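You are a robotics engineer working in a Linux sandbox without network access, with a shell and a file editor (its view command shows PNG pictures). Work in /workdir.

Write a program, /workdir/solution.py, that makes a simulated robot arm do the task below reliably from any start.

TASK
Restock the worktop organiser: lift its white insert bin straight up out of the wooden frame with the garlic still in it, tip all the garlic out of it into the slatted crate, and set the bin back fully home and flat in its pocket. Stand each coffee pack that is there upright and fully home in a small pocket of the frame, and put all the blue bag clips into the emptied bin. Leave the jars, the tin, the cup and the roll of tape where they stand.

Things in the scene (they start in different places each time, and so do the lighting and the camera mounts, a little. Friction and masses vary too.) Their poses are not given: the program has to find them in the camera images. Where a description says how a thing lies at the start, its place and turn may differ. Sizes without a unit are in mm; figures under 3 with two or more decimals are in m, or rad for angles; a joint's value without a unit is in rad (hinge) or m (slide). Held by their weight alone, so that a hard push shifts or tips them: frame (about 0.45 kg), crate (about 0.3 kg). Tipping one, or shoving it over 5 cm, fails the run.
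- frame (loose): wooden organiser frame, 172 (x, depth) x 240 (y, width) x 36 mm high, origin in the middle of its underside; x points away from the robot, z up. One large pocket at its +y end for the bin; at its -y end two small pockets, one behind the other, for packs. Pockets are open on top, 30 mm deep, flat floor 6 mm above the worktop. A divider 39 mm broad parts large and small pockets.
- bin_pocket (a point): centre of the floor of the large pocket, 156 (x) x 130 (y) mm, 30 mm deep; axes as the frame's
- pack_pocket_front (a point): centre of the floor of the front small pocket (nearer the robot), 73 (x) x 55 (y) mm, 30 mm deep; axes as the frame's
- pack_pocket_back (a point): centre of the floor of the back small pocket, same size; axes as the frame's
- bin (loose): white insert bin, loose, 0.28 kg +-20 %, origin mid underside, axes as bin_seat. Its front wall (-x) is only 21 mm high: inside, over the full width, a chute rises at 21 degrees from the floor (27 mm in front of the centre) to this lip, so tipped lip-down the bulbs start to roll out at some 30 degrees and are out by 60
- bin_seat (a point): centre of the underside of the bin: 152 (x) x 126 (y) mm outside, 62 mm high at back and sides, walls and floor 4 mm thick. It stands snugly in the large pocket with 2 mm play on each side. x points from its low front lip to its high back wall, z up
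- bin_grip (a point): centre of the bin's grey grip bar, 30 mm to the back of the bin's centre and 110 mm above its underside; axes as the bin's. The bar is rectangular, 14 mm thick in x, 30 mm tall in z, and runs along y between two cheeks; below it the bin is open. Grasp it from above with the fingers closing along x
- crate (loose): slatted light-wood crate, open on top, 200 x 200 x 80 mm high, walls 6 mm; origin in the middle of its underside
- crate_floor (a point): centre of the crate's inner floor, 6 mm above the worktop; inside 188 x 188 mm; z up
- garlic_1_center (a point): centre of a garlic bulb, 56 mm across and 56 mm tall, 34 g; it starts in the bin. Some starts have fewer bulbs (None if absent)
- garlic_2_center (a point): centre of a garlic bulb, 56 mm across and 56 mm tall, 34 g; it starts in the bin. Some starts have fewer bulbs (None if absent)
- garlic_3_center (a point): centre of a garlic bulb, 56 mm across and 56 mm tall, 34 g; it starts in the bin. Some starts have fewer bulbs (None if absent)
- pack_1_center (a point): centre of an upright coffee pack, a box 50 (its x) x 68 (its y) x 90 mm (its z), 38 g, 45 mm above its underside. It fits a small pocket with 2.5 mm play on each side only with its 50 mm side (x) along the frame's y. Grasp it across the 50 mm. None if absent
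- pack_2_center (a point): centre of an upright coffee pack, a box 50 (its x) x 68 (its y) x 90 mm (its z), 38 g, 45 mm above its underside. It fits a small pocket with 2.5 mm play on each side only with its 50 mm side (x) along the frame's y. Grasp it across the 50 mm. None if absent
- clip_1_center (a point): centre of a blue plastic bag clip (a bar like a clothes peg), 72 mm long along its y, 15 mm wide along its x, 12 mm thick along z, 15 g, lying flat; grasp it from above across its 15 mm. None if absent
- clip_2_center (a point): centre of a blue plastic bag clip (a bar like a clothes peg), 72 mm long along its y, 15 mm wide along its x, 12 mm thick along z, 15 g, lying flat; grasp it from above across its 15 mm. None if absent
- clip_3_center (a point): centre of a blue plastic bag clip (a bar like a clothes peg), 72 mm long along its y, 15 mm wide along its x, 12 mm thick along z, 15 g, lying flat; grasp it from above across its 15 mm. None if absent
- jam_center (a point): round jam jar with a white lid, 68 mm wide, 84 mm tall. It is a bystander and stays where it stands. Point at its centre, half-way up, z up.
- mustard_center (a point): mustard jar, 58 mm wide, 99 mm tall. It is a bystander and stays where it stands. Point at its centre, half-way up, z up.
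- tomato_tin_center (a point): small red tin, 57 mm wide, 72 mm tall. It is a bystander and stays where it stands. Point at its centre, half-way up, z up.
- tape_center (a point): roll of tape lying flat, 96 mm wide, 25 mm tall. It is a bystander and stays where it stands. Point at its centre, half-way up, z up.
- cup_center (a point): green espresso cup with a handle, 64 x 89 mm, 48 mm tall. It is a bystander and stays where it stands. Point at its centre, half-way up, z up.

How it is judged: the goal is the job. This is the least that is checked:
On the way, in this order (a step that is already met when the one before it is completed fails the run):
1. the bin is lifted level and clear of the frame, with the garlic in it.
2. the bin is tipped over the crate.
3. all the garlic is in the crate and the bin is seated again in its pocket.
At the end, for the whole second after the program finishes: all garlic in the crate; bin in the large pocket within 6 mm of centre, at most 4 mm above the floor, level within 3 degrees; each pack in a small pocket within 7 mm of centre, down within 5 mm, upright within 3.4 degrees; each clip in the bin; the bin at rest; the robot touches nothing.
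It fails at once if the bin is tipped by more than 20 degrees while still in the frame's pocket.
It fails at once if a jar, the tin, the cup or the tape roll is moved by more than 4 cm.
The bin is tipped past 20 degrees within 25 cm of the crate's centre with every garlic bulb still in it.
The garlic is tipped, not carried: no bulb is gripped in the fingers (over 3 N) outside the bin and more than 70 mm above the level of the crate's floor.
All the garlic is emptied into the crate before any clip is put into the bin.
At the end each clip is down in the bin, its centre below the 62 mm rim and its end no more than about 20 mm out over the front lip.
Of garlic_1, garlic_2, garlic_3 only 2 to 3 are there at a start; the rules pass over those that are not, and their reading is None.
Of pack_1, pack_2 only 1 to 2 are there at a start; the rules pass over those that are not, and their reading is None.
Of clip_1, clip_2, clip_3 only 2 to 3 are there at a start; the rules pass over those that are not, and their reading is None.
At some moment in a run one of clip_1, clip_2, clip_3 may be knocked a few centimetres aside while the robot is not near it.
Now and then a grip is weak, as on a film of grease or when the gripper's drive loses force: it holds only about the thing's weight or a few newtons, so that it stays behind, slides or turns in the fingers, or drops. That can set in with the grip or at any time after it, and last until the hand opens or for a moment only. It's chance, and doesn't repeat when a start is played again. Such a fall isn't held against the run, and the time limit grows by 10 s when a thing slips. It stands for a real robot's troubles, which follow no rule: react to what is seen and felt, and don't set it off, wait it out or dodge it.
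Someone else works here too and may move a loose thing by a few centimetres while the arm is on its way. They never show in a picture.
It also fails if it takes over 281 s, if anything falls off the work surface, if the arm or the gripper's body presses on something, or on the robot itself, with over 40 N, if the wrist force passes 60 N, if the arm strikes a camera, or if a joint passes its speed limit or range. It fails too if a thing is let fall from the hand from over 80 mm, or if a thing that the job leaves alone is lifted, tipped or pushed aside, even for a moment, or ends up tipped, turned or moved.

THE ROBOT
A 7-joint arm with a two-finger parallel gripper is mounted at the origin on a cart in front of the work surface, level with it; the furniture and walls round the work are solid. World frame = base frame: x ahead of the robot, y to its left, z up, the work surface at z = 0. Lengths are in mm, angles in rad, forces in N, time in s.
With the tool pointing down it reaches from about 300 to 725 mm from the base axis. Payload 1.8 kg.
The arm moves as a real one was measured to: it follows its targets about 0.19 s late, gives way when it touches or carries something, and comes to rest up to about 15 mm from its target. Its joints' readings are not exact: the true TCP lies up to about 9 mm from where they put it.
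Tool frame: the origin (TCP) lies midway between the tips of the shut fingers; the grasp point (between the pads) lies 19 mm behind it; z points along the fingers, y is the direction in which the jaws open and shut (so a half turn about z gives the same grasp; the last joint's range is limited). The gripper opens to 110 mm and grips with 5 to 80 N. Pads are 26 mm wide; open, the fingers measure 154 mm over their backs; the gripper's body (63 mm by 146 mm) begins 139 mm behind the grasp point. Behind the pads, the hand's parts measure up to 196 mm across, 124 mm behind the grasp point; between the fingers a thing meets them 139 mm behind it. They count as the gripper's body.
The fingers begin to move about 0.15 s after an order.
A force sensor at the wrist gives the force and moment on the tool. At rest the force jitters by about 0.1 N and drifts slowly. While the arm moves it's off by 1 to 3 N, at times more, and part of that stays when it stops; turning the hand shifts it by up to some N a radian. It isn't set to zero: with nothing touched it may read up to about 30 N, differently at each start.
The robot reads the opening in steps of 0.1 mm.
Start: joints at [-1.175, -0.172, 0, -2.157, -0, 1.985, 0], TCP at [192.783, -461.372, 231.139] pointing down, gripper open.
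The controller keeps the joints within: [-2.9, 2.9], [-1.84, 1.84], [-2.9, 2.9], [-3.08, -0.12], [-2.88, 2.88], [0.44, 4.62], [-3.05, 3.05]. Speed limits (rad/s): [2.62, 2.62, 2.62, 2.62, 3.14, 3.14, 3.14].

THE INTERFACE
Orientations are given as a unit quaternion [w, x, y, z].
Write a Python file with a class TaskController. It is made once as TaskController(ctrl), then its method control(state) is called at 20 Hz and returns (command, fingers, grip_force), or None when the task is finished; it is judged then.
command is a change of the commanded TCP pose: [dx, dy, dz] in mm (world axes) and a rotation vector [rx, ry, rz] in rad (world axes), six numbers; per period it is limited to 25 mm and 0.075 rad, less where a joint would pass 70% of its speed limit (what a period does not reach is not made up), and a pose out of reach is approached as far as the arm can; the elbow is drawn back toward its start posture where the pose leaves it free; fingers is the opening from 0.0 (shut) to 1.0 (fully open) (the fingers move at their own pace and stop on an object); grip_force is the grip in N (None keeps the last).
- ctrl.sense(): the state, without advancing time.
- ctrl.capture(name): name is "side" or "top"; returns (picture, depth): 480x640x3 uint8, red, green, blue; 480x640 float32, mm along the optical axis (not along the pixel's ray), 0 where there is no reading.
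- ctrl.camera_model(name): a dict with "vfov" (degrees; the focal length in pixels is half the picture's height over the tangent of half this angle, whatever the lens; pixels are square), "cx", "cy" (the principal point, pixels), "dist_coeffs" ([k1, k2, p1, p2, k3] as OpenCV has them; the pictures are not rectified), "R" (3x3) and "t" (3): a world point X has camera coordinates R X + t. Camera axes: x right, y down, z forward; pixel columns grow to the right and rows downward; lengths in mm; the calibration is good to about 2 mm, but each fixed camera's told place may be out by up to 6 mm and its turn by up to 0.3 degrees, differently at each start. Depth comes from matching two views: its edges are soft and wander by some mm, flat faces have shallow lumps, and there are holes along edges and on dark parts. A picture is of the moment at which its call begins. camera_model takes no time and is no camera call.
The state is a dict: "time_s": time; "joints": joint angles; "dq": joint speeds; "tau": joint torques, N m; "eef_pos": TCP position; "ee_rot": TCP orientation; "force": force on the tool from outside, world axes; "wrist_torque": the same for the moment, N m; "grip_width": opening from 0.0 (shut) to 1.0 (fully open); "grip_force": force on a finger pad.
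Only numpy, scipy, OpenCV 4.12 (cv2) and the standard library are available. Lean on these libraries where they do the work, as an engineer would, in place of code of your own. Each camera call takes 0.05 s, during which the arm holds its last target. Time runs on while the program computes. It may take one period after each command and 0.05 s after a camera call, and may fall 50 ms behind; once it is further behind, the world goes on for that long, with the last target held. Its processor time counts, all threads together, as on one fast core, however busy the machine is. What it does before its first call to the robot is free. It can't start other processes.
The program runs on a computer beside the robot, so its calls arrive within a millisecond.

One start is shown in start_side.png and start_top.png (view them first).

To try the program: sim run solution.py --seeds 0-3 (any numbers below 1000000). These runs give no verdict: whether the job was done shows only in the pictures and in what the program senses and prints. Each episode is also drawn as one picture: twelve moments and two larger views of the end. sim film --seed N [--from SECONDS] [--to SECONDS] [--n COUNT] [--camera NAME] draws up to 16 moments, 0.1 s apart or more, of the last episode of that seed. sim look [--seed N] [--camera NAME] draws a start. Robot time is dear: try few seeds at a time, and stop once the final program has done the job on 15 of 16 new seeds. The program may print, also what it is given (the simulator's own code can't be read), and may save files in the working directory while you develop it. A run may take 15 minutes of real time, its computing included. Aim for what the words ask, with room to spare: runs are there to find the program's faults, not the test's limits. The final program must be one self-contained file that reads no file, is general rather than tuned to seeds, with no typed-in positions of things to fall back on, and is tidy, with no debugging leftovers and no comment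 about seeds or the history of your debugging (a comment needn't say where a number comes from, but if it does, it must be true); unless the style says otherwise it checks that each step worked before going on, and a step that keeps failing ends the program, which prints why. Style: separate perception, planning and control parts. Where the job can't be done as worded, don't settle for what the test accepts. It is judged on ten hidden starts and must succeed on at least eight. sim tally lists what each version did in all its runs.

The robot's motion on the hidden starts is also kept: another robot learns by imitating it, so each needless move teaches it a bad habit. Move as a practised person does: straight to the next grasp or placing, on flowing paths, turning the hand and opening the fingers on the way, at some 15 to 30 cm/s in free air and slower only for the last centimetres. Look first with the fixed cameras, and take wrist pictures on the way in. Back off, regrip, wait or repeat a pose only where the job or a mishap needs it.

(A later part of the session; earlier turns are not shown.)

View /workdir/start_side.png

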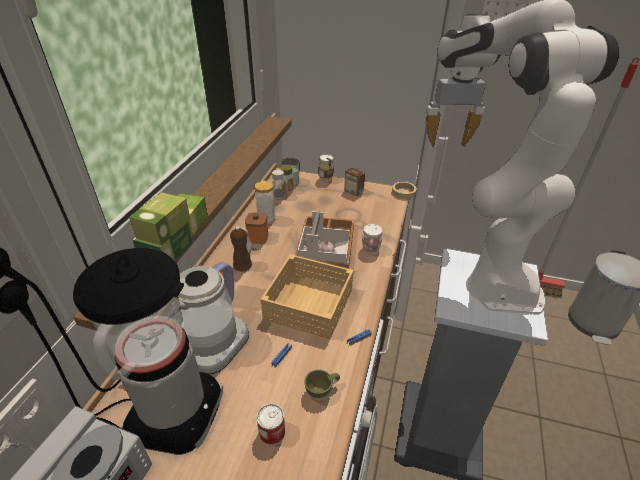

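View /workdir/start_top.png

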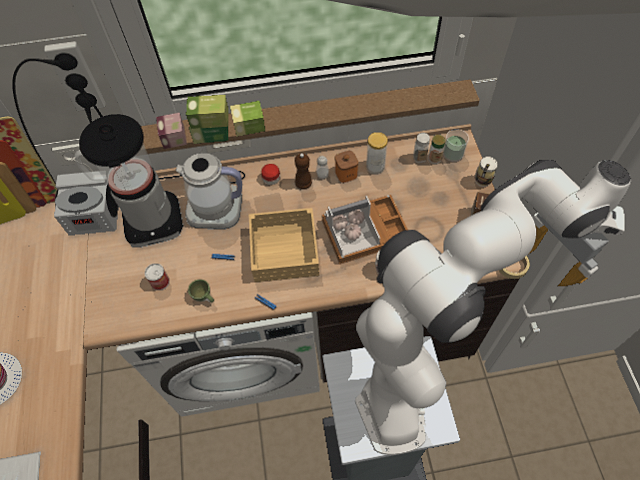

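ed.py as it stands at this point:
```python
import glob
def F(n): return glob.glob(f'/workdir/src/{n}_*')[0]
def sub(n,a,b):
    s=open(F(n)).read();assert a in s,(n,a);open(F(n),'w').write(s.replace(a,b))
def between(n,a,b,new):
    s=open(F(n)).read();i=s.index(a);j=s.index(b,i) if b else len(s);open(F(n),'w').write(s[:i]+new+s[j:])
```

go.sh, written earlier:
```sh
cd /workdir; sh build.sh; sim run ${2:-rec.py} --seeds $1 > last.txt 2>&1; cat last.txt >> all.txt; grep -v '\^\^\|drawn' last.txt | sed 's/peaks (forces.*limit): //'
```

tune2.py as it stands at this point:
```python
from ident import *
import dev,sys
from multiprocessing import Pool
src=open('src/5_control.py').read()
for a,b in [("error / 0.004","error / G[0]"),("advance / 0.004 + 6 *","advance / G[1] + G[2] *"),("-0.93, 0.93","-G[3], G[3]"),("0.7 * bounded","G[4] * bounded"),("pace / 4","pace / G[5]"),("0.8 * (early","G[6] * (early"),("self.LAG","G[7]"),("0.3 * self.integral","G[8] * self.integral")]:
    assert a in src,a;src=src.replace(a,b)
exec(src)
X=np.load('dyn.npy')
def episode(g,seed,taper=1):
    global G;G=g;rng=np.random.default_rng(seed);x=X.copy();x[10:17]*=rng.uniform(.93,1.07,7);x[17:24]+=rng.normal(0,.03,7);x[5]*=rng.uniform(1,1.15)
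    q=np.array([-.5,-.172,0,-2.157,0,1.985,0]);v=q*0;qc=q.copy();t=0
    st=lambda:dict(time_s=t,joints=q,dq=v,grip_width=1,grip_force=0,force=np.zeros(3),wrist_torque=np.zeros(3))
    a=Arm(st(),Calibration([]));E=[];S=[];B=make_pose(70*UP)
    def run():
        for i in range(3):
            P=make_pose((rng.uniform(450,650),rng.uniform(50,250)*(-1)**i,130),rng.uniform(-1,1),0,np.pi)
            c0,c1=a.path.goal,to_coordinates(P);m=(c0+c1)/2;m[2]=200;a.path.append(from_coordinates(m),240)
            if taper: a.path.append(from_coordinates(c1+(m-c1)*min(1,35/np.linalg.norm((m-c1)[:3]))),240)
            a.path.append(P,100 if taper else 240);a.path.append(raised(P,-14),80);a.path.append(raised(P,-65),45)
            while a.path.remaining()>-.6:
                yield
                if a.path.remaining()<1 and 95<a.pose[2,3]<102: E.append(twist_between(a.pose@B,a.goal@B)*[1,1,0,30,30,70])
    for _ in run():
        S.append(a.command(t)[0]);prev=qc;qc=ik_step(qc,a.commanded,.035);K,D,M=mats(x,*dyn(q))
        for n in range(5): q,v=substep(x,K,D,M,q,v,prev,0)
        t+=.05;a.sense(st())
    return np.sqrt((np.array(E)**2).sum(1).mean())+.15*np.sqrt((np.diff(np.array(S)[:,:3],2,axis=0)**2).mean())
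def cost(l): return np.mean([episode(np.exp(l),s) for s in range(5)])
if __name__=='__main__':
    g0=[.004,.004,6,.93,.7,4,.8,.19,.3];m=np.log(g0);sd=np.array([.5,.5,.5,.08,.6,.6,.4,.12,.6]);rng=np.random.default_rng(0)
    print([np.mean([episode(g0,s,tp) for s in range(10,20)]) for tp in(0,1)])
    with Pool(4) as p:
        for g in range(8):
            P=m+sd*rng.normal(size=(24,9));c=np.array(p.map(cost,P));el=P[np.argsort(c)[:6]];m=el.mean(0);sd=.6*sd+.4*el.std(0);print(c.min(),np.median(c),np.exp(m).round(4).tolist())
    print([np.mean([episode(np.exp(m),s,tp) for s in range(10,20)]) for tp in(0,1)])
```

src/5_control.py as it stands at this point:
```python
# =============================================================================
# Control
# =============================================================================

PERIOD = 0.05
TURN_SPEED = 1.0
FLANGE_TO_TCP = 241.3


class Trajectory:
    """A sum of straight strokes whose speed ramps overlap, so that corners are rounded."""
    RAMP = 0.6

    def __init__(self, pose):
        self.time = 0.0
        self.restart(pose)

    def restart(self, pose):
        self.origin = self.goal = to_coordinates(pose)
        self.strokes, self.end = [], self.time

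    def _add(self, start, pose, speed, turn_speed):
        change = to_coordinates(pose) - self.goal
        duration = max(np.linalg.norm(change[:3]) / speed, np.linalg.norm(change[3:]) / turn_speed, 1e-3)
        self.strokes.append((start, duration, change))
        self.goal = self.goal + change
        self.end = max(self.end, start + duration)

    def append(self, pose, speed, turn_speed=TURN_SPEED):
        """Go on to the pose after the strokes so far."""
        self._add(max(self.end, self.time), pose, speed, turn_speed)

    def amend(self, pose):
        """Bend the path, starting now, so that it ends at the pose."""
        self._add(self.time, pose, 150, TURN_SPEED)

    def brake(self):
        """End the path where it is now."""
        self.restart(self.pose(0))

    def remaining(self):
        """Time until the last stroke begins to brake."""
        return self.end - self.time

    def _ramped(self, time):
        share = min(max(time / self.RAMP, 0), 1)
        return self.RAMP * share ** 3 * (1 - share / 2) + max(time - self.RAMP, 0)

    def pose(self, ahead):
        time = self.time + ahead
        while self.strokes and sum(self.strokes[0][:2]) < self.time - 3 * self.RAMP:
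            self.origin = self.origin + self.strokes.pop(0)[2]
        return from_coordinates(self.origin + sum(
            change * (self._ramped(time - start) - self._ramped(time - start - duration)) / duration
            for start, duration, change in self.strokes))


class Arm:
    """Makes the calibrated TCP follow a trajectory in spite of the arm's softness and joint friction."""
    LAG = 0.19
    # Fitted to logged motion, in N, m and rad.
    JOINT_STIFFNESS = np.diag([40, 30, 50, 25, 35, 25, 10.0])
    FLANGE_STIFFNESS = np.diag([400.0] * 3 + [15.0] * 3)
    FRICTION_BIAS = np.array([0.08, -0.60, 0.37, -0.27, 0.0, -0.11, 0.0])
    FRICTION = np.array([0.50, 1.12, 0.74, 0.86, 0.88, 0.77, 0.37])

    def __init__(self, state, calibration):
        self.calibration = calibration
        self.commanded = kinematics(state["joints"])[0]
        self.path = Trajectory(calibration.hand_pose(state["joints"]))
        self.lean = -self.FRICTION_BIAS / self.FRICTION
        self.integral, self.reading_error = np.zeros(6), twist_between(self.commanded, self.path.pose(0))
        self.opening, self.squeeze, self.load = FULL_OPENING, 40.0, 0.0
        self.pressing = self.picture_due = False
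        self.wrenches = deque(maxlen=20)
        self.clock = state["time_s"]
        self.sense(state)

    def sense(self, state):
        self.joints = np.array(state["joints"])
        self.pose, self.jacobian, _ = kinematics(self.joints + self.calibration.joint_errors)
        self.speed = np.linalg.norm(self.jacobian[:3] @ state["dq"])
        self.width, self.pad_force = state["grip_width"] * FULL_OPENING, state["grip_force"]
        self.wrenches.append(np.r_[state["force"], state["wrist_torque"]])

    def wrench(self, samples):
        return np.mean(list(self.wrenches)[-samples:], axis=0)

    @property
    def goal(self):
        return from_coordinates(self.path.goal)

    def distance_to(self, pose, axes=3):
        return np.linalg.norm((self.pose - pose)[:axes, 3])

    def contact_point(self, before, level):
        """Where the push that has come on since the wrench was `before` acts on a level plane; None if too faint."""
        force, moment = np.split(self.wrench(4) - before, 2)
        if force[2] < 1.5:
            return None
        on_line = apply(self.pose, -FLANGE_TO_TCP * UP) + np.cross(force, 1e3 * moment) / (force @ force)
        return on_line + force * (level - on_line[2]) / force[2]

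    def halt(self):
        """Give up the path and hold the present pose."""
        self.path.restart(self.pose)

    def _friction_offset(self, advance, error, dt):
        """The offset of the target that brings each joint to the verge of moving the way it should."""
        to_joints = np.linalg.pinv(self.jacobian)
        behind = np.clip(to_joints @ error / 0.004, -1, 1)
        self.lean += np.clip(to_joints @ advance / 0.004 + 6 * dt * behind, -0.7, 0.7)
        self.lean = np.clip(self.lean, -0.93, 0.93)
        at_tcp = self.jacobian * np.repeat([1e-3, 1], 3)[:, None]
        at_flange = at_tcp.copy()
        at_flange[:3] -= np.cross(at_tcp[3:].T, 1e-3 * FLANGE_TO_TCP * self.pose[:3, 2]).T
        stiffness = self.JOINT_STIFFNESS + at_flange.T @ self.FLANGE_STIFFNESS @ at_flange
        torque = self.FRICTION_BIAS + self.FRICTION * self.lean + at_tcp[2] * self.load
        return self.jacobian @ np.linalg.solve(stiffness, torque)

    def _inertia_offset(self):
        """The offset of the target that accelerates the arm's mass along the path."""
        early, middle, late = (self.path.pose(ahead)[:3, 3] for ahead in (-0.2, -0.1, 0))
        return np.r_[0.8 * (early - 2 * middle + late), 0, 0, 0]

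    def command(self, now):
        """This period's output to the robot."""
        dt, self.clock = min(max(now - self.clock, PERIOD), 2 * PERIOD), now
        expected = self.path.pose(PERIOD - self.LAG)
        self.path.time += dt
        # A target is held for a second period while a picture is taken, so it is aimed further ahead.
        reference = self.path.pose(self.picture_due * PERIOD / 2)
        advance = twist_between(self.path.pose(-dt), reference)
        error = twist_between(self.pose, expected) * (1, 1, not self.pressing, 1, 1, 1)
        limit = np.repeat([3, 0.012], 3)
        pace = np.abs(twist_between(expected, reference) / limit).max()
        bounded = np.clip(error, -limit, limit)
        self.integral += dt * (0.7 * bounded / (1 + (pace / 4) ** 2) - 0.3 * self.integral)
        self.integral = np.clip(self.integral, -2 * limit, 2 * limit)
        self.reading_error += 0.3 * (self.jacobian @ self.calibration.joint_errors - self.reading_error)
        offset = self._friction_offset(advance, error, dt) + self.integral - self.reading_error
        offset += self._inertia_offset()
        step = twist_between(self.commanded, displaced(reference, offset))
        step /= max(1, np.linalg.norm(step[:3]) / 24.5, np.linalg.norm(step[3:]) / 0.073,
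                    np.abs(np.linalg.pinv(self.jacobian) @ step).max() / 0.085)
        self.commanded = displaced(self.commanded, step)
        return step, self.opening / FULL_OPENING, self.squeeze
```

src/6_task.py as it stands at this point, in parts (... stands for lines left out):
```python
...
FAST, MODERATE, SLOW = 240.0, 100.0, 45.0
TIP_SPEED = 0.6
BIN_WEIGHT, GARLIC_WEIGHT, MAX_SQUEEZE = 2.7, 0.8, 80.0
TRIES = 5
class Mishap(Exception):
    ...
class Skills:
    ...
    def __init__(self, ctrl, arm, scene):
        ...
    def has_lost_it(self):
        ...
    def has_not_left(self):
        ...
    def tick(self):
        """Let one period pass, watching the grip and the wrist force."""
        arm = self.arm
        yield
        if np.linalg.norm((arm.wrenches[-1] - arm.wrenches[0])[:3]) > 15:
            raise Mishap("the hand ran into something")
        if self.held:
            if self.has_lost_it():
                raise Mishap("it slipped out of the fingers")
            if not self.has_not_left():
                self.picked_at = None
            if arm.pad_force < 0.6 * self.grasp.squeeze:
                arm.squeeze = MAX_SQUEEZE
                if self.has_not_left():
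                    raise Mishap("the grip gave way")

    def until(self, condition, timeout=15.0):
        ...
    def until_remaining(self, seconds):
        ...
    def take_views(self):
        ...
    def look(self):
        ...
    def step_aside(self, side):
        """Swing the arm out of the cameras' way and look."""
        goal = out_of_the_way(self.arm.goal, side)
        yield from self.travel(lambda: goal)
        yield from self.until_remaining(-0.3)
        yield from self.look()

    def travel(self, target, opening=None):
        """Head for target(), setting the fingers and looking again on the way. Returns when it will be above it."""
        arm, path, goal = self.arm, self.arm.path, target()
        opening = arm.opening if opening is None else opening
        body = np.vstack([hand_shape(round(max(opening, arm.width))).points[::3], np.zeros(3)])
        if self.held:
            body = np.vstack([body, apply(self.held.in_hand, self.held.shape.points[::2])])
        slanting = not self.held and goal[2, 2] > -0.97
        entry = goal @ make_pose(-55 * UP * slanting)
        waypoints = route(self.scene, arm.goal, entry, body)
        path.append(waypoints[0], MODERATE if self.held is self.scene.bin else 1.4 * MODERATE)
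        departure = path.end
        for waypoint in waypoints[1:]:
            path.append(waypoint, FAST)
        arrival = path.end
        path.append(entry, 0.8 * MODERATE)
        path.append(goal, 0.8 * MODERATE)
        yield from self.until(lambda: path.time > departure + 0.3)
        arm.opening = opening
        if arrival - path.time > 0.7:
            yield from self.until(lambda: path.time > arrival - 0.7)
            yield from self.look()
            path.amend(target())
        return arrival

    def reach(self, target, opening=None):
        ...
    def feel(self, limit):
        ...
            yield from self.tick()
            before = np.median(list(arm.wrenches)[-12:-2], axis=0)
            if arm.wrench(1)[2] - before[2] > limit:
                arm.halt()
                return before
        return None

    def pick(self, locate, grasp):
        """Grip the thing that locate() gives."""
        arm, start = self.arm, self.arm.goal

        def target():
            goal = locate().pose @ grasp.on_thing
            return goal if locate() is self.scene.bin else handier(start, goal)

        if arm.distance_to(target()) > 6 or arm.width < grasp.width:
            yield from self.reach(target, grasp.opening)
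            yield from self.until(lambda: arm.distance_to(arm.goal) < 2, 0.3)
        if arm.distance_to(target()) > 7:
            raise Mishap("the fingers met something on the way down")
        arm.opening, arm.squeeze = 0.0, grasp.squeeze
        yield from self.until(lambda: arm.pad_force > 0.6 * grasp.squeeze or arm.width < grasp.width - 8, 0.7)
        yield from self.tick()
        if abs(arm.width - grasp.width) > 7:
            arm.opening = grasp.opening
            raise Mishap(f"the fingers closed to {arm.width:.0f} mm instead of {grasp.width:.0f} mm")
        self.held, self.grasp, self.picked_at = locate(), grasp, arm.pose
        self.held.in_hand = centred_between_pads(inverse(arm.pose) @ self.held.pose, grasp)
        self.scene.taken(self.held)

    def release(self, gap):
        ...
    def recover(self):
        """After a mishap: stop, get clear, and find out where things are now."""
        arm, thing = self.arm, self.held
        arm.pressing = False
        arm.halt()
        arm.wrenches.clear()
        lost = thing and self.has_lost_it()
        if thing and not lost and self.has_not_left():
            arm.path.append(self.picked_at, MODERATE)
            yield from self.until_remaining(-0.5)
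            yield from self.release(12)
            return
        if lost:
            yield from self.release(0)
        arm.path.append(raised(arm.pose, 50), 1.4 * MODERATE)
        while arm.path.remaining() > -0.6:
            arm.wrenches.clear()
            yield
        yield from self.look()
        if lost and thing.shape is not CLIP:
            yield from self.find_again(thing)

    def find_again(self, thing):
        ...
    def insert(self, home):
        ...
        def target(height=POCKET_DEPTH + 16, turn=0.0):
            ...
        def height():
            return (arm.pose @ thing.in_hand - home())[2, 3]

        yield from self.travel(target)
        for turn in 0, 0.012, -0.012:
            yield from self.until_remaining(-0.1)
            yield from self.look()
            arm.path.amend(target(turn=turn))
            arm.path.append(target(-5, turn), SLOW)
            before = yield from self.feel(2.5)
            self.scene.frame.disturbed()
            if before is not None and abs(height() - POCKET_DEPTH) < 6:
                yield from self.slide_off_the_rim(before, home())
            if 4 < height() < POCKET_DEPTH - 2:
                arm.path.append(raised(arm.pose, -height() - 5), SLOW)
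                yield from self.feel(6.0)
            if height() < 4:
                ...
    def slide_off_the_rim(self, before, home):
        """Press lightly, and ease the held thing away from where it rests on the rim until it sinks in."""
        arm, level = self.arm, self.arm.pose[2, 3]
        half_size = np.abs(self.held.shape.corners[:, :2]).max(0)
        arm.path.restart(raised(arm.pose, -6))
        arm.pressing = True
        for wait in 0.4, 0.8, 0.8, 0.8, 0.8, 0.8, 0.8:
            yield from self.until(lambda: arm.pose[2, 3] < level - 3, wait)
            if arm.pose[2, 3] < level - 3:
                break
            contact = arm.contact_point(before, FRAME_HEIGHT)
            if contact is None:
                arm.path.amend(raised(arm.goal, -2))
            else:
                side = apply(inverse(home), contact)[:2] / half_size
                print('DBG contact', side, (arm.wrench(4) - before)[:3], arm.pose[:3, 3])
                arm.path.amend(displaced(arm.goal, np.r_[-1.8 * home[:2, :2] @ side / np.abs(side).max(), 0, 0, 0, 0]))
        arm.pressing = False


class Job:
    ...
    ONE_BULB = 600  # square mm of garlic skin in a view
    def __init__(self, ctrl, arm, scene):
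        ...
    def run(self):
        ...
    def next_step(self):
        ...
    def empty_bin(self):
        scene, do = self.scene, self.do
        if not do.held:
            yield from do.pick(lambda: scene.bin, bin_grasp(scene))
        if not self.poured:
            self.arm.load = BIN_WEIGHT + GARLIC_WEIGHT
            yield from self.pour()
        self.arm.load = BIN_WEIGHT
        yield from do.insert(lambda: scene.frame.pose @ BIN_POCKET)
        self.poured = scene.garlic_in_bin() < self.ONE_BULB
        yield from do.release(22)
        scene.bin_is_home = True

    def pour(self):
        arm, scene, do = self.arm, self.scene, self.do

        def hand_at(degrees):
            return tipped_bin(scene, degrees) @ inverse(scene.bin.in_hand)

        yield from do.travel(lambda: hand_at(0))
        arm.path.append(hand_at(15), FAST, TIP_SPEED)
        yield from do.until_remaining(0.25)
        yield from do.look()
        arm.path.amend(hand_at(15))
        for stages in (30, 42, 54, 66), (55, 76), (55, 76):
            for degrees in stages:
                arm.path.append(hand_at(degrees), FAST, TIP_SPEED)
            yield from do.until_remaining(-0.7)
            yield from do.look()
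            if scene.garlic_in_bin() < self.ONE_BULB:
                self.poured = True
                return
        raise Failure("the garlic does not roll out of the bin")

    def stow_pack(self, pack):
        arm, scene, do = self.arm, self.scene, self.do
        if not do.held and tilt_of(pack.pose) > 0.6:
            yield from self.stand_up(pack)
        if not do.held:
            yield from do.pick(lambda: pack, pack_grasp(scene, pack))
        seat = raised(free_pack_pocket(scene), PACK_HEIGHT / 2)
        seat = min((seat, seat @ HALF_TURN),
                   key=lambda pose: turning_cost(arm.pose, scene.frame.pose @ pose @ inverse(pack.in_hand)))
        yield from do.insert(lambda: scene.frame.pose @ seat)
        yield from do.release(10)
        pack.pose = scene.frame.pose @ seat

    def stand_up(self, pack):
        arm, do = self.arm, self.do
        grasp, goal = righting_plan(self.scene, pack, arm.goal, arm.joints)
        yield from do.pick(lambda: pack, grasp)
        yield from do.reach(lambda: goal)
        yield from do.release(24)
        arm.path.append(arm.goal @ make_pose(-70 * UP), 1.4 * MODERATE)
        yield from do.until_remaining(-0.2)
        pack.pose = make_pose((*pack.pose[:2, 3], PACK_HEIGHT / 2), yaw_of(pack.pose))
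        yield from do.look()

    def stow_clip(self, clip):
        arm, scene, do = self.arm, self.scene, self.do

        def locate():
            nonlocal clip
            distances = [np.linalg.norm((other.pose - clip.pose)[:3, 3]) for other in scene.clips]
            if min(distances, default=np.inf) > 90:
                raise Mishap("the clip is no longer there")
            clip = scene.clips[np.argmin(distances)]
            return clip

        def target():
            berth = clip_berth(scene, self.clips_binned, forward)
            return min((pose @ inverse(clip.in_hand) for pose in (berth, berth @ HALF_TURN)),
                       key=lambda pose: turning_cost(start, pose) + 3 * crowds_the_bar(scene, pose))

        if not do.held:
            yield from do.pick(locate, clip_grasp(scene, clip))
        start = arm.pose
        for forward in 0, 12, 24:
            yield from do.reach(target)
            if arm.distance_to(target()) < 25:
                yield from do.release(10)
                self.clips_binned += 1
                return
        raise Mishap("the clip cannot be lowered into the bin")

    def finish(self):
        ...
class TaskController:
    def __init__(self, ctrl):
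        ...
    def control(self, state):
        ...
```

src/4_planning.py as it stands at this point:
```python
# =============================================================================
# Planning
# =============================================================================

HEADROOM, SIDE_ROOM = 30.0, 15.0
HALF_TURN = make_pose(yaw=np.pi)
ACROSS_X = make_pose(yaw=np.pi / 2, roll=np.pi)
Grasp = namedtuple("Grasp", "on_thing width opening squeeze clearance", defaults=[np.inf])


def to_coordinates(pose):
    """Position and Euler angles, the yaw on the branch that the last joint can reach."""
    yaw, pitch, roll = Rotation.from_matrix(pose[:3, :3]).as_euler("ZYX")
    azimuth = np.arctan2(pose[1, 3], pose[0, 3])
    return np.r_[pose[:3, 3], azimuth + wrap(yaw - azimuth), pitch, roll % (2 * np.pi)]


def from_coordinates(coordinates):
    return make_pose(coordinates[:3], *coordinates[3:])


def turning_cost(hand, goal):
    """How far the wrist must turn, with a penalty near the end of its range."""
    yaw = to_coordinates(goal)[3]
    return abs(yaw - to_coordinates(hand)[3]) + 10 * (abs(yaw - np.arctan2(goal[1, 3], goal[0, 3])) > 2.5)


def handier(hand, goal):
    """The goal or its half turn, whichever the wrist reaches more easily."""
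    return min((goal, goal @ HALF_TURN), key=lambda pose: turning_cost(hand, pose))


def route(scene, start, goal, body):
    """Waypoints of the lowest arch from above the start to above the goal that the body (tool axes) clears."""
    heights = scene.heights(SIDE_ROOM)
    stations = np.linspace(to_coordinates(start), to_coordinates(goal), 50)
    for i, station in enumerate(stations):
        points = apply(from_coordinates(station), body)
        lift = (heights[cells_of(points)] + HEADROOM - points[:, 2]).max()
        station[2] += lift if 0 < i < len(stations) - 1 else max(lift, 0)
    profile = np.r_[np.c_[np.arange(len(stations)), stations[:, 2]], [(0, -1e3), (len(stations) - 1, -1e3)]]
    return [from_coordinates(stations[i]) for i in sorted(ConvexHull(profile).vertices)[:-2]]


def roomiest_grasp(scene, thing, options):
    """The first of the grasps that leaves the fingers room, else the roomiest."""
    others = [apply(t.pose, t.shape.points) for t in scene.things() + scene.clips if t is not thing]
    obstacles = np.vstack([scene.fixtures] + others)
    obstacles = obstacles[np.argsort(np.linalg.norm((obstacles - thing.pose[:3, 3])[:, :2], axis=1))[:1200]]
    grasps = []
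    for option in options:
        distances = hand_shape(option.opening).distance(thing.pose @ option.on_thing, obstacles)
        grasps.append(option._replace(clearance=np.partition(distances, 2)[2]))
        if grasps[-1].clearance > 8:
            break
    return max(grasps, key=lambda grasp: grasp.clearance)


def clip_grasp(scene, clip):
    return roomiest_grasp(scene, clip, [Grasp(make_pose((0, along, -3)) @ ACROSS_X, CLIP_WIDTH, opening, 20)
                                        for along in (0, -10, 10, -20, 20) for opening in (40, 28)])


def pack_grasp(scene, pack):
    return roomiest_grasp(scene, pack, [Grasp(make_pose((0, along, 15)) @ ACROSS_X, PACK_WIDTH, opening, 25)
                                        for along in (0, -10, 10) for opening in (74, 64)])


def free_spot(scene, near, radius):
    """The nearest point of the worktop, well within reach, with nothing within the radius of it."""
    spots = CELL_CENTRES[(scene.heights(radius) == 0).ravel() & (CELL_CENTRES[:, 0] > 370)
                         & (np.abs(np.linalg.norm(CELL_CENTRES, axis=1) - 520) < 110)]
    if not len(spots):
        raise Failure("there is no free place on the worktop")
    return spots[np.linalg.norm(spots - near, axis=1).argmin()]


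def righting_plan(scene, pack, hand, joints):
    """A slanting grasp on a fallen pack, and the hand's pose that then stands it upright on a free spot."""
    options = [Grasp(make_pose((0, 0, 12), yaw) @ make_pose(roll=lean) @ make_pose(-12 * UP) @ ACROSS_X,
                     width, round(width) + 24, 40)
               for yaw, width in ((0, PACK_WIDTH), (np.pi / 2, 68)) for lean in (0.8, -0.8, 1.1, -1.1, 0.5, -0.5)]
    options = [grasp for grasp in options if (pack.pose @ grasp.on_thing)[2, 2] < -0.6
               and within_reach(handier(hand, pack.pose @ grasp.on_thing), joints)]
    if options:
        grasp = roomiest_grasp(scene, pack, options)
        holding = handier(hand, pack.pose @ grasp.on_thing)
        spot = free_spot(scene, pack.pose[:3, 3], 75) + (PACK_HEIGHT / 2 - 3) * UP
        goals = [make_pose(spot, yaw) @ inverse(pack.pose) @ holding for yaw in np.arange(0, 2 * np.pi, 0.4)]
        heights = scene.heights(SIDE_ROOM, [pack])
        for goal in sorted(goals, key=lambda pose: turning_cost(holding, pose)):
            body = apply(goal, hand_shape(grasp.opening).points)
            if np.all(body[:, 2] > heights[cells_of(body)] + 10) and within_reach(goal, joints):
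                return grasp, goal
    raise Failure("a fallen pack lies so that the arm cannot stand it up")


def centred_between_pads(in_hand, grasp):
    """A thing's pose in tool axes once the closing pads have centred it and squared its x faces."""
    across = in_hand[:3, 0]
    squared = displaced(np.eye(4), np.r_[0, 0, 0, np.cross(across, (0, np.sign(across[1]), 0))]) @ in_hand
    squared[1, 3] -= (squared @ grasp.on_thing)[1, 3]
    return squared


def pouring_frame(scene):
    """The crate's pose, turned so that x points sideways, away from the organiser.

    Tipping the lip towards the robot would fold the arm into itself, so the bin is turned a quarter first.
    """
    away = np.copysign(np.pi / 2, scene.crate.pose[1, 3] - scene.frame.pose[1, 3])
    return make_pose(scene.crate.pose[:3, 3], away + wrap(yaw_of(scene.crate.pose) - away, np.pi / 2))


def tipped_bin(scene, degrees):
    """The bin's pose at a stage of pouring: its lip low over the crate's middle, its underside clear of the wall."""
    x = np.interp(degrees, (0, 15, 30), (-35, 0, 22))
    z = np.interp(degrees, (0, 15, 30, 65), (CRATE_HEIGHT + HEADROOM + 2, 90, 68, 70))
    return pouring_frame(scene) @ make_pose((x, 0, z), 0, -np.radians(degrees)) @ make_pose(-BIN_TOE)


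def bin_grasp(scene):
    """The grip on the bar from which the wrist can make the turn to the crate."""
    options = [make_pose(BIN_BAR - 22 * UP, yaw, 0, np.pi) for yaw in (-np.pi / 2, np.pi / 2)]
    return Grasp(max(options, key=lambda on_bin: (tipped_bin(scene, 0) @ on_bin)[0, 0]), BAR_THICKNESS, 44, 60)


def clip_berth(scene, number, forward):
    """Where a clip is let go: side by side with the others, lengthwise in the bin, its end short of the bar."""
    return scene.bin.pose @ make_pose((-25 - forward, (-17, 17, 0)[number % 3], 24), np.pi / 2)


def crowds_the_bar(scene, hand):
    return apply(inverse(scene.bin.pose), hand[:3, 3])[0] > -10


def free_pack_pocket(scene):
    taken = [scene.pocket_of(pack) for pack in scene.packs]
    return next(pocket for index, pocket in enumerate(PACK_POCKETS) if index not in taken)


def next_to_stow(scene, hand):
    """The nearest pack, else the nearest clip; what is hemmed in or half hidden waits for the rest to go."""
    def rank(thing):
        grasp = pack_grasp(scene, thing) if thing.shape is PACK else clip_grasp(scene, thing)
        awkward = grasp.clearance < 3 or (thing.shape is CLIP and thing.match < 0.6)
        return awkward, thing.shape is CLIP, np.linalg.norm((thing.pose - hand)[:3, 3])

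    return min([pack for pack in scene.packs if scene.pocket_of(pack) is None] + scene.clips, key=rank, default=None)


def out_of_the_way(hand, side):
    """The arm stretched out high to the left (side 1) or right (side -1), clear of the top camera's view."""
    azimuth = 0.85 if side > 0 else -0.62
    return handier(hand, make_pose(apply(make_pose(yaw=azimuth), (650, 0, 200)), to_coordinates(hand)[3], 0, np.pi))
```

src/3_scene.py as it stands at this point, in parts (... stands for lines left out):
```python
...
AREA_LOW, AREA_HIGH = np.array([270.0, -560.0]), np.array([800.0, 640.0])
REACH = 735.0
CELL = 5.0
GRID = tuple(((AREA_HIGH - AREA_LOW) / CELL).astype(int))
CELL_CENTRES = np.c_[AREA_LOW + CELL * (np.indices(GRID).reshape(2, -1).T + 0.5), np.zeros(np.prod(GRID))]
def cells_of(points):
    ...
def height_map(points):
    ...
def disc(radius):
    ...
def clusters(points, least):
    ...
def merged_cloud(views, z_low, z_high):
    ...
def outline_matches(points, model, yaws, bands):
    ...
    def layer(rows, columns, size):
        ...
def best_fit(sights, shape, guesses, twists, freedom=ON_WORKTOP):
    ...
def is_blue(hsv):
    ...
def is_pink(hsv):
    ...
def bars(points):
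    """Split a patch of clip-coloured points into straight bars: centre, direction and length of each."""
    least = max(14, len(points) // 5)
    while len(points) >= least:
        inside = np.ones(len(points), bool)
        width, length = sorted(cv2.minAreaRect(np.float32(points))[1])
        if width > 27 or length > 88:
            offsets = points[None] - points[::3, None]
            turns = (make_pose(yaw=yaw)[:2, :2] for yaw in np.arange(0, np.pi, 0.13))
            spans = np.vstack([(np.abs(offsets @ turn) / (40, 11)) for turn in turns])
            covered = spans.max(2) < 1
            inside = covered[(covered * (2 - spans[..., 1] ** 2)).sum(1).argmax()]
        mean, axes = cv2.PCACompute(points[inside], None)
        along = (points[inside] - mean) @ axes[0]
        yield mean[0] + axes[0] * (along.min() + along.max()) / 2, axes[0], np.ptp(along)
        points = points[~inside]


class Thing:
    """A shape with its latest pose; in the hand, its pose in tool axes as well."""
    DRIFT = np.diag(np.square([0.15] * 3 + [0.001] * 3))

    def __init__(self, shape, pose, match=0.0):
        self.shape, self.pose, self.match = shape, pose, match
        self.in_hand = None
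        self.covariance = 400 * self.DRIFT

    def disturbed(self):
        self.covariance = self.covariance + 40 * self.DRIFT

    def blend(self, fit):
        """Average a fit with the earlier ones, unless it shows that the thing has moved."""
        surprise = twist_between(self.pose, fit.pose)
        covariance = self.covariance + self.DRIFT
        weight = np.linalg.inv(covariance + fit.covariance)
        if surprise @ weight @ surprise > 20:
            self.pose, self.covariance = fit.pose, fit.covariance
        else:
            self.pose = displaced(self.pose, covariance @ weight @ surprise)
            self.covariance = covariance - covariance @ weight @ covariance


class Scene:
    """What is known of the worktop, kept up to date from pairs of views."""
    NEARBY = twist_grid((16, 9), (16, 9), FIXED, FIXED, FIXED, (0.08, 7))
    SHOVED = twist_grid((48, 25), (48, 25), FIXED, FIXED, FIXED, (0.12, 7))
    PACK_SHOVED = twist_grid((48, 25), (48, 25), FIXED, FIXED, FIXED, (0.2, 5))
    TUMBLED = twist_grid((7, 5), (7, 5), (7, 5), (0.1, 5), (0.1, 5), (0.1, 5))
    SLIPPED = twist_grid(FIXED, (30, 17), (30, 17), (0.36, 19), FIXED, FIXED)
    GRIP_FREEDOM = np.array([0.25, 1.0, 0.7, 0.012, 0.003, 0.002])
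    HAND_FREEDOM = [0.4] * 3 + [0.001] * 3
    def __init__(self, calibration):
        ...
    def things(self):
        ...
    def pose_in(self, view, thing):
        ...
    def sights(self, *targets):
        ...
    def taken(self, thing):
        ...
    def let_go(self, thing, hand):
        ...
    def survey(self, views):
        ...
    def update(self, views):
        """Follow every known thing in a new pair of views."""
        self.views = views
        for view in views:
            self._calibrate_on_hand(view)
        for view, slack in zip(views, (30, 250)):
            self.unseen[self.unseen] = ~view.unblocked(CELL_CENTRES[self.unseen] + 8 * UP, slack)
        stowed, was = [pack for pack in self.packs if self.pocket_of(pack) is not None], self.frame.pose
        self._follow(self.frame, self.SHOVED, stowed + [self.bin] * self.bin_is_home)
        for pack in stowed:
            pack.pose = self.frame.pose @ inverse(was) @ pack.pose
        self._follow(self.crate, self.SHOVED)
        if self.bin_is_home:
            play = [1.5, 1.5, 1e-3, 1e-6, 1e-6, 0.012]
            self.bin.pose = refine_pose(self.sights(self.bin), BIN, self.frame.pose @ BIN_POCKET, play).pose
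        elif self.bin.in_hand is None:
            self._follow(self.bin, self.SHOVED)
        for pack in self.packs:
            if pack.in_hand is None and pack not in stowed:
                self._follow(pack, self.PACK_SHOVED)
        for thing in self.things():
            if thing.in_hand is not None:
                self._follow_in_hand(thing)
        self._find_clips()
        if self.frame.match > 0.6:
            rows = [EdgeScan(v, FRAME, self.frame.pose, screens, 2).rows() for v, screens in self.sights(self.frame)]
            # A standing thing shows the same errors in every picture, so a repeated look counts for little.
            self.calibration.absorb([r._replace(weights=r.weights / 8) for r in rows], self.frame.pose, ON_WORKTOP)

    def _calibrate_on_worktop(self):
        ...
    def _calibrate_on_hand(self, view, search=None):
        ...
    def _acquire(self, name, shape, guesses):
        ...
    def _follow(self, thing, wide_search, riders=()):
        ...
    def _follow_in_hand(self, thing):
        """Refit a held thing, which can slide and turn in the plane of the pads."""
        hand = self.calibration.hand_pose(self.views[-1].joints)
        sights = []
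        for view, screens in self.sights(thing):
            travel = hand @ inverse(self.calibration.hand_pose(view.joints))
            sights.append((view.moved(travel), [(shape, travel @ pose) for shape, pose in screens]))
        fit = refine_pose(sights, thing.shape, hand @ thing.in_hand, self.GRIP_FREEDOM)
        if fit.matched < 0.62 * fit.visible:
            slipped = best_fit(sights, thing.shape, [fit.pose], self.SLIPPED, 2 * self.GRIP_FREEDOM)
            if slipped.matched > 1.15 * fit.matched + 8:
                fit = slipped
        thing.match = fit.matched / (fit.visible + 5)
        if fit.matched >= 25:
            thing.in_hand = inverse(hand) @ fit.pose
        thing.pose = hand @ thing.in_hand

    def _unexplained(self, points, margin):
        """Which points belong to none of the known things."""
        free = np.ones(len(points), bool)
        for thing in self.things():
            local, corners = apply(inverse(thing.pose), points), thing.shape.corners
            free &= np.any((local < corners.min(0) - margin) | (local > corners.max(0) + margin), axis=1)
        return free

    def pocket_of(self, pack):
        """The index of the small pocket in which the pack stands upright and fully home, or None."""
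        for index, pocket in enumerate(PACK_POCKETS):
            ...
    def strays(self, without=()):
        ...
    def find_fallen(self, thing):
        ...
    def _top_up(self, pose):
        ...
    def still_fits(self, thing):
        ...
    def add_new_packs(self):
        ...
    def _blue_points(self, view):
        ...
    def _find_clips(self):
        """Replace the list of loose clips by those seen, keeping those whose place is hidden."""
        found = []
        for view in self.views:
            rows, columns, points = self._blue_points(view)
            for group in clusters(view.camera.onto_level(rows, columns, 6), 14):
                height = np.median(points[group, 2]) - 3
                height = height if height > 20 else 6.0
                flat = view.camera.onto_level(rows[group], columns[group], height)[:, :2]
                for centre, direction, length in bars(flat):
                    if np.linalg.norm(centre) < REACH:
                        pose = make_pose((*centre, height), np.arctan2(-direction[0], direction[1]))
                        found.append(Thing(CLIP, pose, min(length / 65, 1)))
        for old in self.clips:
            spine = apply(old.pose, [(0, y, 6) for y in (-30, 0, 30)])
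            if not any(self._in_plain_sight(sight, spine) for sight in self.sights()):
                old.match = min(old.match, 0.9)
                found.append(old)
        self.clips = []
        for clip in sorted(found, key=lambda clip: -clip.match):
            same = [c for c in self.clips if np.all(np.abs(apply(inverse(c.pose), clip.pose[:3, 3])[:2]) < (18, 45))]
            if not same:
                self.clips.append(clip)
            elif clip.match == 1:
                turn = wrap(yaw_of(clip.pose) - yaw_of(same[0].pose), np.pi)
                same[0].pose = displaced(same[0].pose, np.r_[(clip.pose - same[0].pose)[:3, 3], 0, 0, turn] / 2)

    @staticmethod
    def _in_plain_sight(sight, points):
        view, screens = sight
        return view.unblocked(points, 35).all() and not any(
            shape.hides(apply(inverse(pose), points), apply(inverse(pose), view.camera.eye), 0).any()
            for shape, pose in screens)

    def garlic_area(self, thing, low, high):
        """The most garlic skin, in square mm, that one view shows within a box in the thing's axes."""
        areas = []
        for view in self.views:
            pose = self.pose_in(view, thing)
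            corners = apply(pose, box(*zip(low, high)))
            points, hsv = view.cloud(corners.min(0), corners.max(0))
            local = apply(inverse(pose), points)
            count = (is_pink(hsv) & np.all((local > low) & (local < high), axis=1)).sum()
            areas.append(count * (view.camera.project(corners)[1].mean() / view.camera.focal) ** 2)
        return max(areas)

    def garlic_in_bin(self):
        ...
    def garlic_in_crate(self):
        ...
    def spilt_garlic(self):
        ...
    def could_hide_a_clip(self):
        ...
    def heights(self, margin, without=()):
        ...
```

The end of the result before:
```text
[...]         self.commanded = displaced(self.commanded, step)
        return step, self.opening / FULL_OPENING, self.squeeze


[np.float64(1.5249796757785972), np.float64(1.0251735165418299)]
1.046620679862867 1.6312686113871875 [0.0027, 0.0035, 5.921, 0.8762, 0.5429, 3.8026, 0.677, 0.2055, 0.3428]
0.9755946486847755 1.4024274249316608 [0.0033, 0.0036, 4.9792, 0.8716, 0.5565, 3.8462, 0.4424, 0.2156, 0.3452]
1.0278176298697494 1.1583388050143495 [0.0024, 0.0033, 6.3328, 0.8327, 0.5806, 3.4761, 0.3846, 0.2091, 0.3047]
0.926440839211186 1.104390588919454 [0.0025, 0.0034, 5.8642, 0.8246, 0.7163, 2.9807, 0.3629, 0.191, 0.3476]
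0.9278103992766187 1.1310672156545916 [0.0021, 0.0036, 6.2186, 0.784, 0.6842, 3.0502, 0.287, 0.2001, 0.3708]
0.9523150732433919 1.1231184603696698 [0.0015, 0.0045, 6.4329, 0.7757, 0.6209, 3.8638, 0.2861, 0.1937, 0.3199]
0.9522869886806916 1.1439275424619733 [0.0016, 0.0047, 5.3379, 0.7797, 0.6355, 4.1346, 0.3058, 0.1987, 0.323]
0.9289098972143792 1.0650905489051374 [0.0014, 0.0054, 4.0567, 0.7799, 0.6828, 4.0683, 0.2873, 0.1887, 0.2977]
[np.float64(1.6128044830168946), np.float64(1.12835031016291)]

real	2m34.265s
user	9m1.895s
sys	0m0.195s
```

```bash
cd /workdir; python3 - <<'E'
from ed import *
sub(5,"-0.93, 0.93","-0.9, 0.9");sub(5,"0.8 * (early","0.7 * (early")
sub(5,'''        self.speed = np.linalg.norm(self.jacobian[:3] @ state["dq"])\n''',"")
sub(5,"pose, axes=3)","pose)");sub(5,"[:axes, 3]","[:3, 3]")
sub(5,"    def _friction_offset",'''    def nudge(self, shift):
        """Make a small level step from where the hand is, overcoming the joints' friction at once."""
        twist = np.r_[shift, 0, 0, 0, 0]
        self.lean += np.linalg.pinv(self.jacobian) @ twist / 0.001
        goal = self.goal
        goal[:2, 3] = self.pose[:2, 3] + shift
        self.path.restart(goal)

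    def _friction_offset''')
sub(6,"arm.path.amend(displaced(arm.goal, np.r_[-1.8 * home[:2, :2] @ side / np.abs(side).max(), 0, 0, 0, 0]))","arm.nudge(-1.8 * home[:2, :2] @ side / np.abs(side).max())")
sub(6,"for wait in 0.4, 0.8, 0.8, 0.8, 0.8, 0.8, 0.8:","for wait in [0.3] + 8 * [0.55]:")
sub(6,"level - 3, wait","level - 2.5, wait");sub(6,"level - 3:","level - 2.5:")
sub(6,'''        if np.linalg.norm((arm.wrenches[-1] - arm.wrenches[0])[:3]) > 15:''','''        if np.linalg.norm((arm.wrench(3) - arm.wrenches[0])[:3]) > 15:''')
sub(5,"return np.mean(list(self.wrenches)","return np.median(list(self.wrenches)")
sub(6,"arm.wrenches[0])[:3]) > 15","arm.wrench(20))[:3]) > 14")
sub(6,'''        for waypoint in waypoints[1:]:
            path.append(waypoint, FAST)
''','''        for previous, waypoint in zip(waypoints, waypoints[1:]):
            last_stretch = np.linalg.norm((waypoints[-1] - previous)[:3, 3]) < careful
            path.append(waypoint, MODERATE if last_stretch else FAST)
''')
sub(6,"def travel(self, target, opening=None):","def travel(self, target, opening=None, careful=36):")
sub(6,"do.travel(lambda: hand_at(0))","do.travel(lambda: hand_at(0), careful=0)")
sub(4,'''    return [from_coordinates(stations[i]) for i in sorted(ConvexHull(profile).vertices)[:-2]]''','''    crests = np.sort(ConvexHull(profile).vertices)[:-2]
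    stations[:, 2] = np.interp(np.arange(len(stations)), crests, stations[crests, 2])
    return [from_coordinates(station) for station in stations]''')
sub(6,'''            arm.path.append(self.picked_at, MODERATE)
''','''            arm.path.append(self.picked_at, MODERATE)
            self.picked_at = None
''')
sub(6,"if 4 < height() < POCKET_DEPTH - 2:","if before is not None and abs(height() - POCKET_DEPTH) < 8:\n                sunk = yield from self.slide_off_the_rim(before, home())\n            if sunk or 4 < height() < POCKET_DEPTH - 8:")
sub(6,'''            if before is not None and abs(height() - POCKET_DEPTH) < 6:
                yield from self.slide_off_the_rim(before, home())
''','''            sunk = False
''')
sub(6,"-height() - 5), SLOW)","-height() - 8), SLOW)");sub(6,"target(-5, turn)","target(-7, turn)")
sub(6,"            if height() < 4:","            if height() < 7:")
sub(6,'''        arm.pressing = False


class Job''','''        arm.pressing = False
        return arm.pose[2, 3] < level - 2.5


class Job''')
between(3,"        fit = refine_pose(sights, thing.shape, hand @ thing.in_hand","    def _unexplained",'''        thing.pose = hand @ thing.in_hand
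        fit = refine_pose(sights, thing.shape, thing.pose, self.GRIP_FREEDOM)
        if fit.matched < 0.62 * fit.visible:
            slipped = best_fit(sights, thing.shape, [fit.pose], self.SLIPPED, 2 * self.GRIP_FREEDOM)
            if slipped.matched > 1.15 * fit.matched + 8:
                fit = slipped
        # The bin's place in the hand is known better from its pocket than from a view, unless it has slid.
        doubt = 0 if thing.shape is PACK else 3 if tilt_of(thing.pose) < 0.3 else 10
        change = apply(fit.pose, thing.shape.corners) - apply(thing.pose, thing.shape.corners)
        if fit.matched >= 25 and np.linalg.norm(change, axis=1).mean() > doubt:
            thing.pose, thing.in_hand = fit.pose, inverse(hand) @ fit.pose

''')
sub(3,"[0.25, 1.0, 0.7, 0.012, 0.003, 0.002]","[0.25, 1.5, 1.5, 0.015, 0.003, 0.002]")
sub(3,"play = [1.5, 1.5, 1e-3, 1e-6, 1e-6, 0.012]","play = [0.3, 0.3, 1e-3, 1e-6, 1e-6, 0.002]")
between(3,"        for old in self.clips:","    def garlic_area",'''        for old in self.clips:
            spine = apply(old.pose, [(0, y, 6) for y in (-30, -15, 0, 15, 30)])
            exposed = max(self._in_plain_sight(sight, spine).sum() for sight in self.sights())
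            glimpsed = any(self._same_clip(old, clip) and clip.match < 0.8 for clip in found)
            if exposed < 2 or glimpsed:
                old.match = min(old.match, 0.85)
                found.append(old)
        self.clips = []
        for clip in sorted(found, key=lambda clip: -clip.match):
            same = next((other for other in self.clips if self._same_clip(other, clip)), None)
            if same is None:
                self.clips.append(clip)
            elif clip.match == 1:
                turn = wrap(yaw_of(clip.pose) - yaw_of(same.pose), np.pi)
                same.pose = displaced(same.pose, np.r_[(clip.pose - same.pose)[:3, 3], 0, 0, turn] / 2)

    @staticmethod
    def _same_clip(clip, part):
        across, along, _ = np.abs(apply(inverse(clip.pose), part.pose[:3, 3]))
        turn = abs(wrap(yaw_of(part.pose) - yaw_of(clip.pose), np.pi))
        return across < 11 and along < 75 - 35 * clip.match and (turn < 0.3 or part.match < 0.7)

    @staticmethod
    def _in_plain_sight(sight, points):
        view, screens = sight
        hidden = [shape.hides(apply(inverse(pose), points), apply(inverse(pose), view.camera.eye), 2)
                  for shape, pose in screens]
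        return view.unblocked(points, 35) & ~np.any(hidden, axis=0)

''')
between(4,"def clip_grasp","def pack_grasp",'''def clip_grasp(scene, clip):
    """Across the clip; near one end, or with the hand leaning away, if something stands close by."""
    leans = [(0, 0), (0.2, 0), (-0.2, 0), (0.4, 0), (-0.4, 0)]
    return roomiest_grasp(scene, clip, [
        Grasp(make_pose((0, along, 10 * abs(pitch) - 3), 0, pitch) @ ACROSS_X, CLIP_WIDTH, opening, 20)
        for pitch in (0, 0.2, -0.2, 0.4, -0.4) for along in (0, -12, 12, -24, 24) for opening in (40, 26)])


'''.replace("    leans = [(0, 0), (0.2, 0), (-0.2, 0), (0.4, 0), (-0.4, 0)]\n",""))
sub(4,'''        if grasps[-1].clearance > 8:
            break
    return max(grasps, key=lambda grasp: grasp.clearance)''','''        if grasps[-1].clearance > 6:
            break
    return max(grasps, key=lambda grasp: grasp.clearance)''')
sub(4,"[:1200]]","[:600]]")
sub(6,'''            yield from do.pick(locate, clip_grasp(scene, clip))
''','''            try:
                yield from do.pick(locate, clip_grasp)
            except Mishap:
                scene.clips = [other for other in scene.clips if other is not clip]
                raise
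''')
between(6,"    def pick(self","        if arm.distance_to(target()) > 7",'''    def pick(self, locate, plan):
        """Grip the thing that locate() gives, with the grasp that plan() chooses; anew if the thing is moved."""
        arm, start = self.arm, self.arm.goal
        grasp, planned_for = plan(self.scene, locate()), locate().pose

        def target():
            nonlocal grasp, planned_for
            thing = locate()
            if thing.shape is CLIP and thing.pose[:3, 0] @ planned_for[:3, 0] < 0:
                thing.pose = thing.pose @ HALF_TURN
            if np.linalg.norm((thing.pose - planned_for)[:3, 3]) > 8:
                grasp, planned_for = plan(self.scene, thing), thing.pose
                arm.opening = grasp.opening
            goal = thing.pose @ grasp.on_thing
            if thing is self.scene.bin:
                return goal
            return handier(handier(start, planned_for @ grasp.on_thing), goal, 2.9)

        if arm.distance_to(target()) > 6 or arm.width < grasp.width:
            yield from self.reach(target, grasp.opening)
            yield from self.until(lambda: arm.distance_to(arm.goal) < 2, 0.3)
''')
sub(4,"def turning_cost(hand, goal):","def turning_cost(hand, goal, limit=2.5):");sub(4,"> 2.5)","> limit)")
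sub(4,"def handier(hand, goal):","def handier(hand, goal, limit=2.5):");sub(4,"key=lambda pose: turning_cost(hand, pose))","key=lambda pose: turning_cost(hand, pose, limit))")
sub(6,"bin_grasp(scene))","bin_grasp)");sub(4,"def bin_grasp(scene):","def bin_grasp(scene, _):");sub(6,"pack_grasp(scene, pack))","pack_grasp)");sub(6,"lambda: pack, grasp)","lambda: pack, lambda *_: grasp)")
E
sh go.sh 8-15 | grep -v ' got \|put clip'
```

```text
seed 8: ran (58.48 s, 0.62 s of it while the program computed)
  {'wrist_N': 7.15, 'joint_speed': 0.49}; upsets: ['clip_3 knocked at 16.1 s', 'crate was moved 16 mm at 27.5 s']
  printed:
      15.7 put bin w11.7 at [562.1 188.4  92.1] frame [537.6 138.2] rel [-0.  47.3  5.3] m0.00
      24.2 put pack w47.9 at [505.8  49.2  64.3] frame [537.6 138.6] rel [-41.9 -85.   49.1] m0.94
      33.0 put pack w47.9 at [588.5  58.3  65.6] frame [537.5 138.3] rel [ 41.5 -85.4  52. ] m0.94
    Done: 2 pack(s) and 3 clips put away
    key 17523
seed 9: ran (57.19 s, 0.64 s of it while the program computed)
  {'wrist_N': 6.95, 'joint_speed': 0.53}; upsets: ['crate was moved 22 mm at 9.9 s', 'clip_3 knocked at 46.1 s']
  printed:
    DBG contact [-1.1  0.3] [0.  0.6 6.9] [628.9 -97.6 120.8]
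    DBG contact [-1.7  0.5] [-0.5  0.3  3.5] [629.  -98.2 121.2]
    DBG contact [-1.5  0.6] [-0.4  0.4  3.6] [629.2 -98.3 121.3]
    DBG contact [-1.5  0.2] [-0.5  0.8  3.4] [629.5 -98.7 121.3]
      16.9 put bin w11.7 at [630.5 -97.9  93.4] frame [ 604.  -148.2] rel [ 1.5 45.7  7. ] m0.00
      24.2 put pack w47.9 at [ 571.1 -237.2   65.5] frame [ 604.1 -148.2] rel [-41.8 -84.6  50.1] m0.91
    DBG contact [0.9 0.6] [-1.1 -0.3  6.4] [ 654.6 -226.7   95.3]
      36.1 put pack w47.9 at [ 654.6 -227.3   65.9] frame [ 604.3 -148.5] rel [ 42.6 -84.   50.2] m0.91
    Done: 2 pack(s) and 2 clips put away
    key 16239
seed 10: ran (64.22 s, 0.72 s of it while the program computed)
  {'wrist_N': 7.78, 'joint_speed': 0.5}; upsets: ['clip_2 knocked at 16.8 s']
  printed:
      15.0 put bin w11.7 at [609.4  92.4  92.5] frame [572.6  49.2] rel [ 0.4 47.9  5.6] m0.00
      23.5 put pack w47.9 at [519.3 -28.4  64.4] frame [572.5  49.4] rel [-41.7 -84.5  50.4] m0.88
    DBG contact [ 0.7 -0.3] [-1.4 -1.   6.9] [602.8 -39.   94.5]
      35.0 put pack w47.9 at [600.2 -41.1  65.1] frame [572.5  49.3] rel [ 40.1 -85.7  50.8] m0.92
    Done: 2 pack(s) and 3 clips put away
    key 17012
seed 11: ran (50.29 s, 0.59 s of it while the program computed)
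  {'wrist_N': 7.35, 'joint_speed': 0.5}; upsets: ['clip_2 knocked at 24.0 s']
  printed:
      15.1 put bin w11.7 at [589.5 164.7  92.1] frame [550.6 123. ] rel [ 0.5 47.9  5.3] m0.00
      22.3 put pack w47.9 at [493.1  46.5  64.8] frame [550.6 122.6] rel [-41.6 -85.3  49.2] m0.85
    Mishap at 25.0 s: the clip is no longer there
    Done: 1 pack(s) and 2 clips put away
    key 16100
seed 12: ran (54.59 s, 0.59 s of it while the program computed)
  {'wrist_N': 8.75, 'joint_speed': 0.52}; upsets: ['clip_1 knocked at 15.7 s']
  printed:
    DBG contact [-1. -0.] [0.4 0.1 8.2] [527.9 -47.9 119.6]
    DBG contact [-1.4  0.3] [-1.   0.6  5.5] [528.  -48.  119.8]
      15.5 put bin w11.7 at [529.9 -49.7  92.6] frame [491.3 -91.8] rel [ 2.6 46.6  6.1] m0.00
    DBG contact [0.7 0.3] [-1.1  0.5  5.2] [ 438.2 -170.1   94.4]
      23.8 put pack w47.9 at [ 437.6 -171.2   65. ] frame [491.5 -92.2] rel [-40.2 -85.2  50.8] m0.83
      34.1 put pack w48.0 at [ 522.4 -181.1   65.5] frame [491.5 -91.7] rel [ 44.1 -84.6  51.1] m0.92
    Done: 2 pack(s) and 2 clips put away
    key 14675
seed 13: ran (53.29 s, 0.49 s of it while the program computed)
  {'wrist_N': 7.78, 'joint_speed': 0.53}; upsets: ['crate was moved 32 mm at 6.0 s']
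  printed:
    DBG contact [-0.9  0.3] [ 0.2 -0.1  8.2] [ 516.9 -102.4  119.8]
    DBG contact [-1.3  0.6] [-0.9  0.8  5. ] [ 517.1 -103.   120.1]
      15.6 put bin w11.7 at [ 520.  -106.5   92.6] frame [ 481.8 -147.5] rel [ 4.4 43.9  5.9] m0.00
    DBG contact [1.2 0.8] [-0.6  0.9  5.7] [ 432.4 -227.3   94.2]
      23.8 put pack w47.9 at [ 432.3 -228.9   64.7] frame [ 482.1 -147.3] rel [-39.6 -85.8  49.2] m0.83
    Done: 1 pack(s) and 3 clips put away
    key 16979
seed 14: ran (60.49 s, 0.64 s of it while the program computed)
  {'wrist_N': 7.33, 'joint_speed': 0.53}; upsets: ['clip_3 knocked at 49.1 s']
  printed:
      14.0 put bin w11.7 at [ 638.7 -131.9   93. ] frame [ 615.8 -183.3] rel [ 0.2 46.2  6.3] m0.00
    DBG contact [1.4 0.6] [-1.4 -0.4  7.3] [ 590.3 -271.7   94.2]
    DBG contact [1.8 0.6] [-0.9  0.7  3.7] [ 591.  -272.    94.5]
    DBG contact [1.5 1.1] [-0.9  0.8  3.7] [ 591.1 -272.5   94.4]
      26.2 put pack w47.9 at [ 591.2 -272.2   65. ] frame [ 616.1 -183.7] rel [-37.8 -83.6  50. ] m0.91
    DBG contact [1.2 0.5] [-0.5 -0.9  6.4] [ 673.4 -258.6   95.4]
    DBG contact [2.5 0.4] [-0.2  0.4  3.5] [ 674.8 -259.    95.7]
    DBG contact [2.  0.8] [-0.7 -0.2  3.2] [ 675.4 -259.4   95.5]
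      39.8 put pack w47.9 at [ 674.4 -262.3   65.9] frame [ 616.5 -183.9] rel [ 44.1 -86.1  50.7] m0.90
    Done: 2 pack(s) and 2 clips put away
    key 17820
seed 15: ran (59.57 s, 0.57 s of it while the program computed)
  {'wrist_N': 7.4, 'joint_speed': 0.52}; upsets: ['clip_3 knocked at 42.7 s']
  printed:
    Mishap at 5.8 s: the grip gave way
      6.4 put bin w10.5 at [633.1 137.   94.6] frame [594.7  94.4] rel [ 0.1 47.5  8. ] m0.00
    DBG contact [0.6 0.8] [-1.9 -1.   6.5] [636.1 137.2 119.4]
    DBG contact [0.7 1.2] [-0.3  0.7  2.7] [636.1 137.3 119.7]
    DBG contact [1.  1.3] [-0.5  0.7  2.7] [636.1 137.1 119.7]
    DBG contact [1.  1.5] [-0.1  0.5  2.4] [635.9 136.3 119.8]
    DBG contact [1.  1.4] [0.  0.5 2.4] [635.7 135.1 119.7]
      19.2 put bin w11.0 at [632.5 133.1  91.3] frame [595.2  95.1] rel [-1.6 42.2  7.6] m0.00
      28.3 put pack w47.9 at [537.2  18.9  65. ] frame [595.1  94.1] rel [-41.7 -84.2  50.3] m0.88
    Mishap at 32.1 s: the grip gave way
    Done: 1 pack(s) and 3 clips put away
    key 16527
8 run
```

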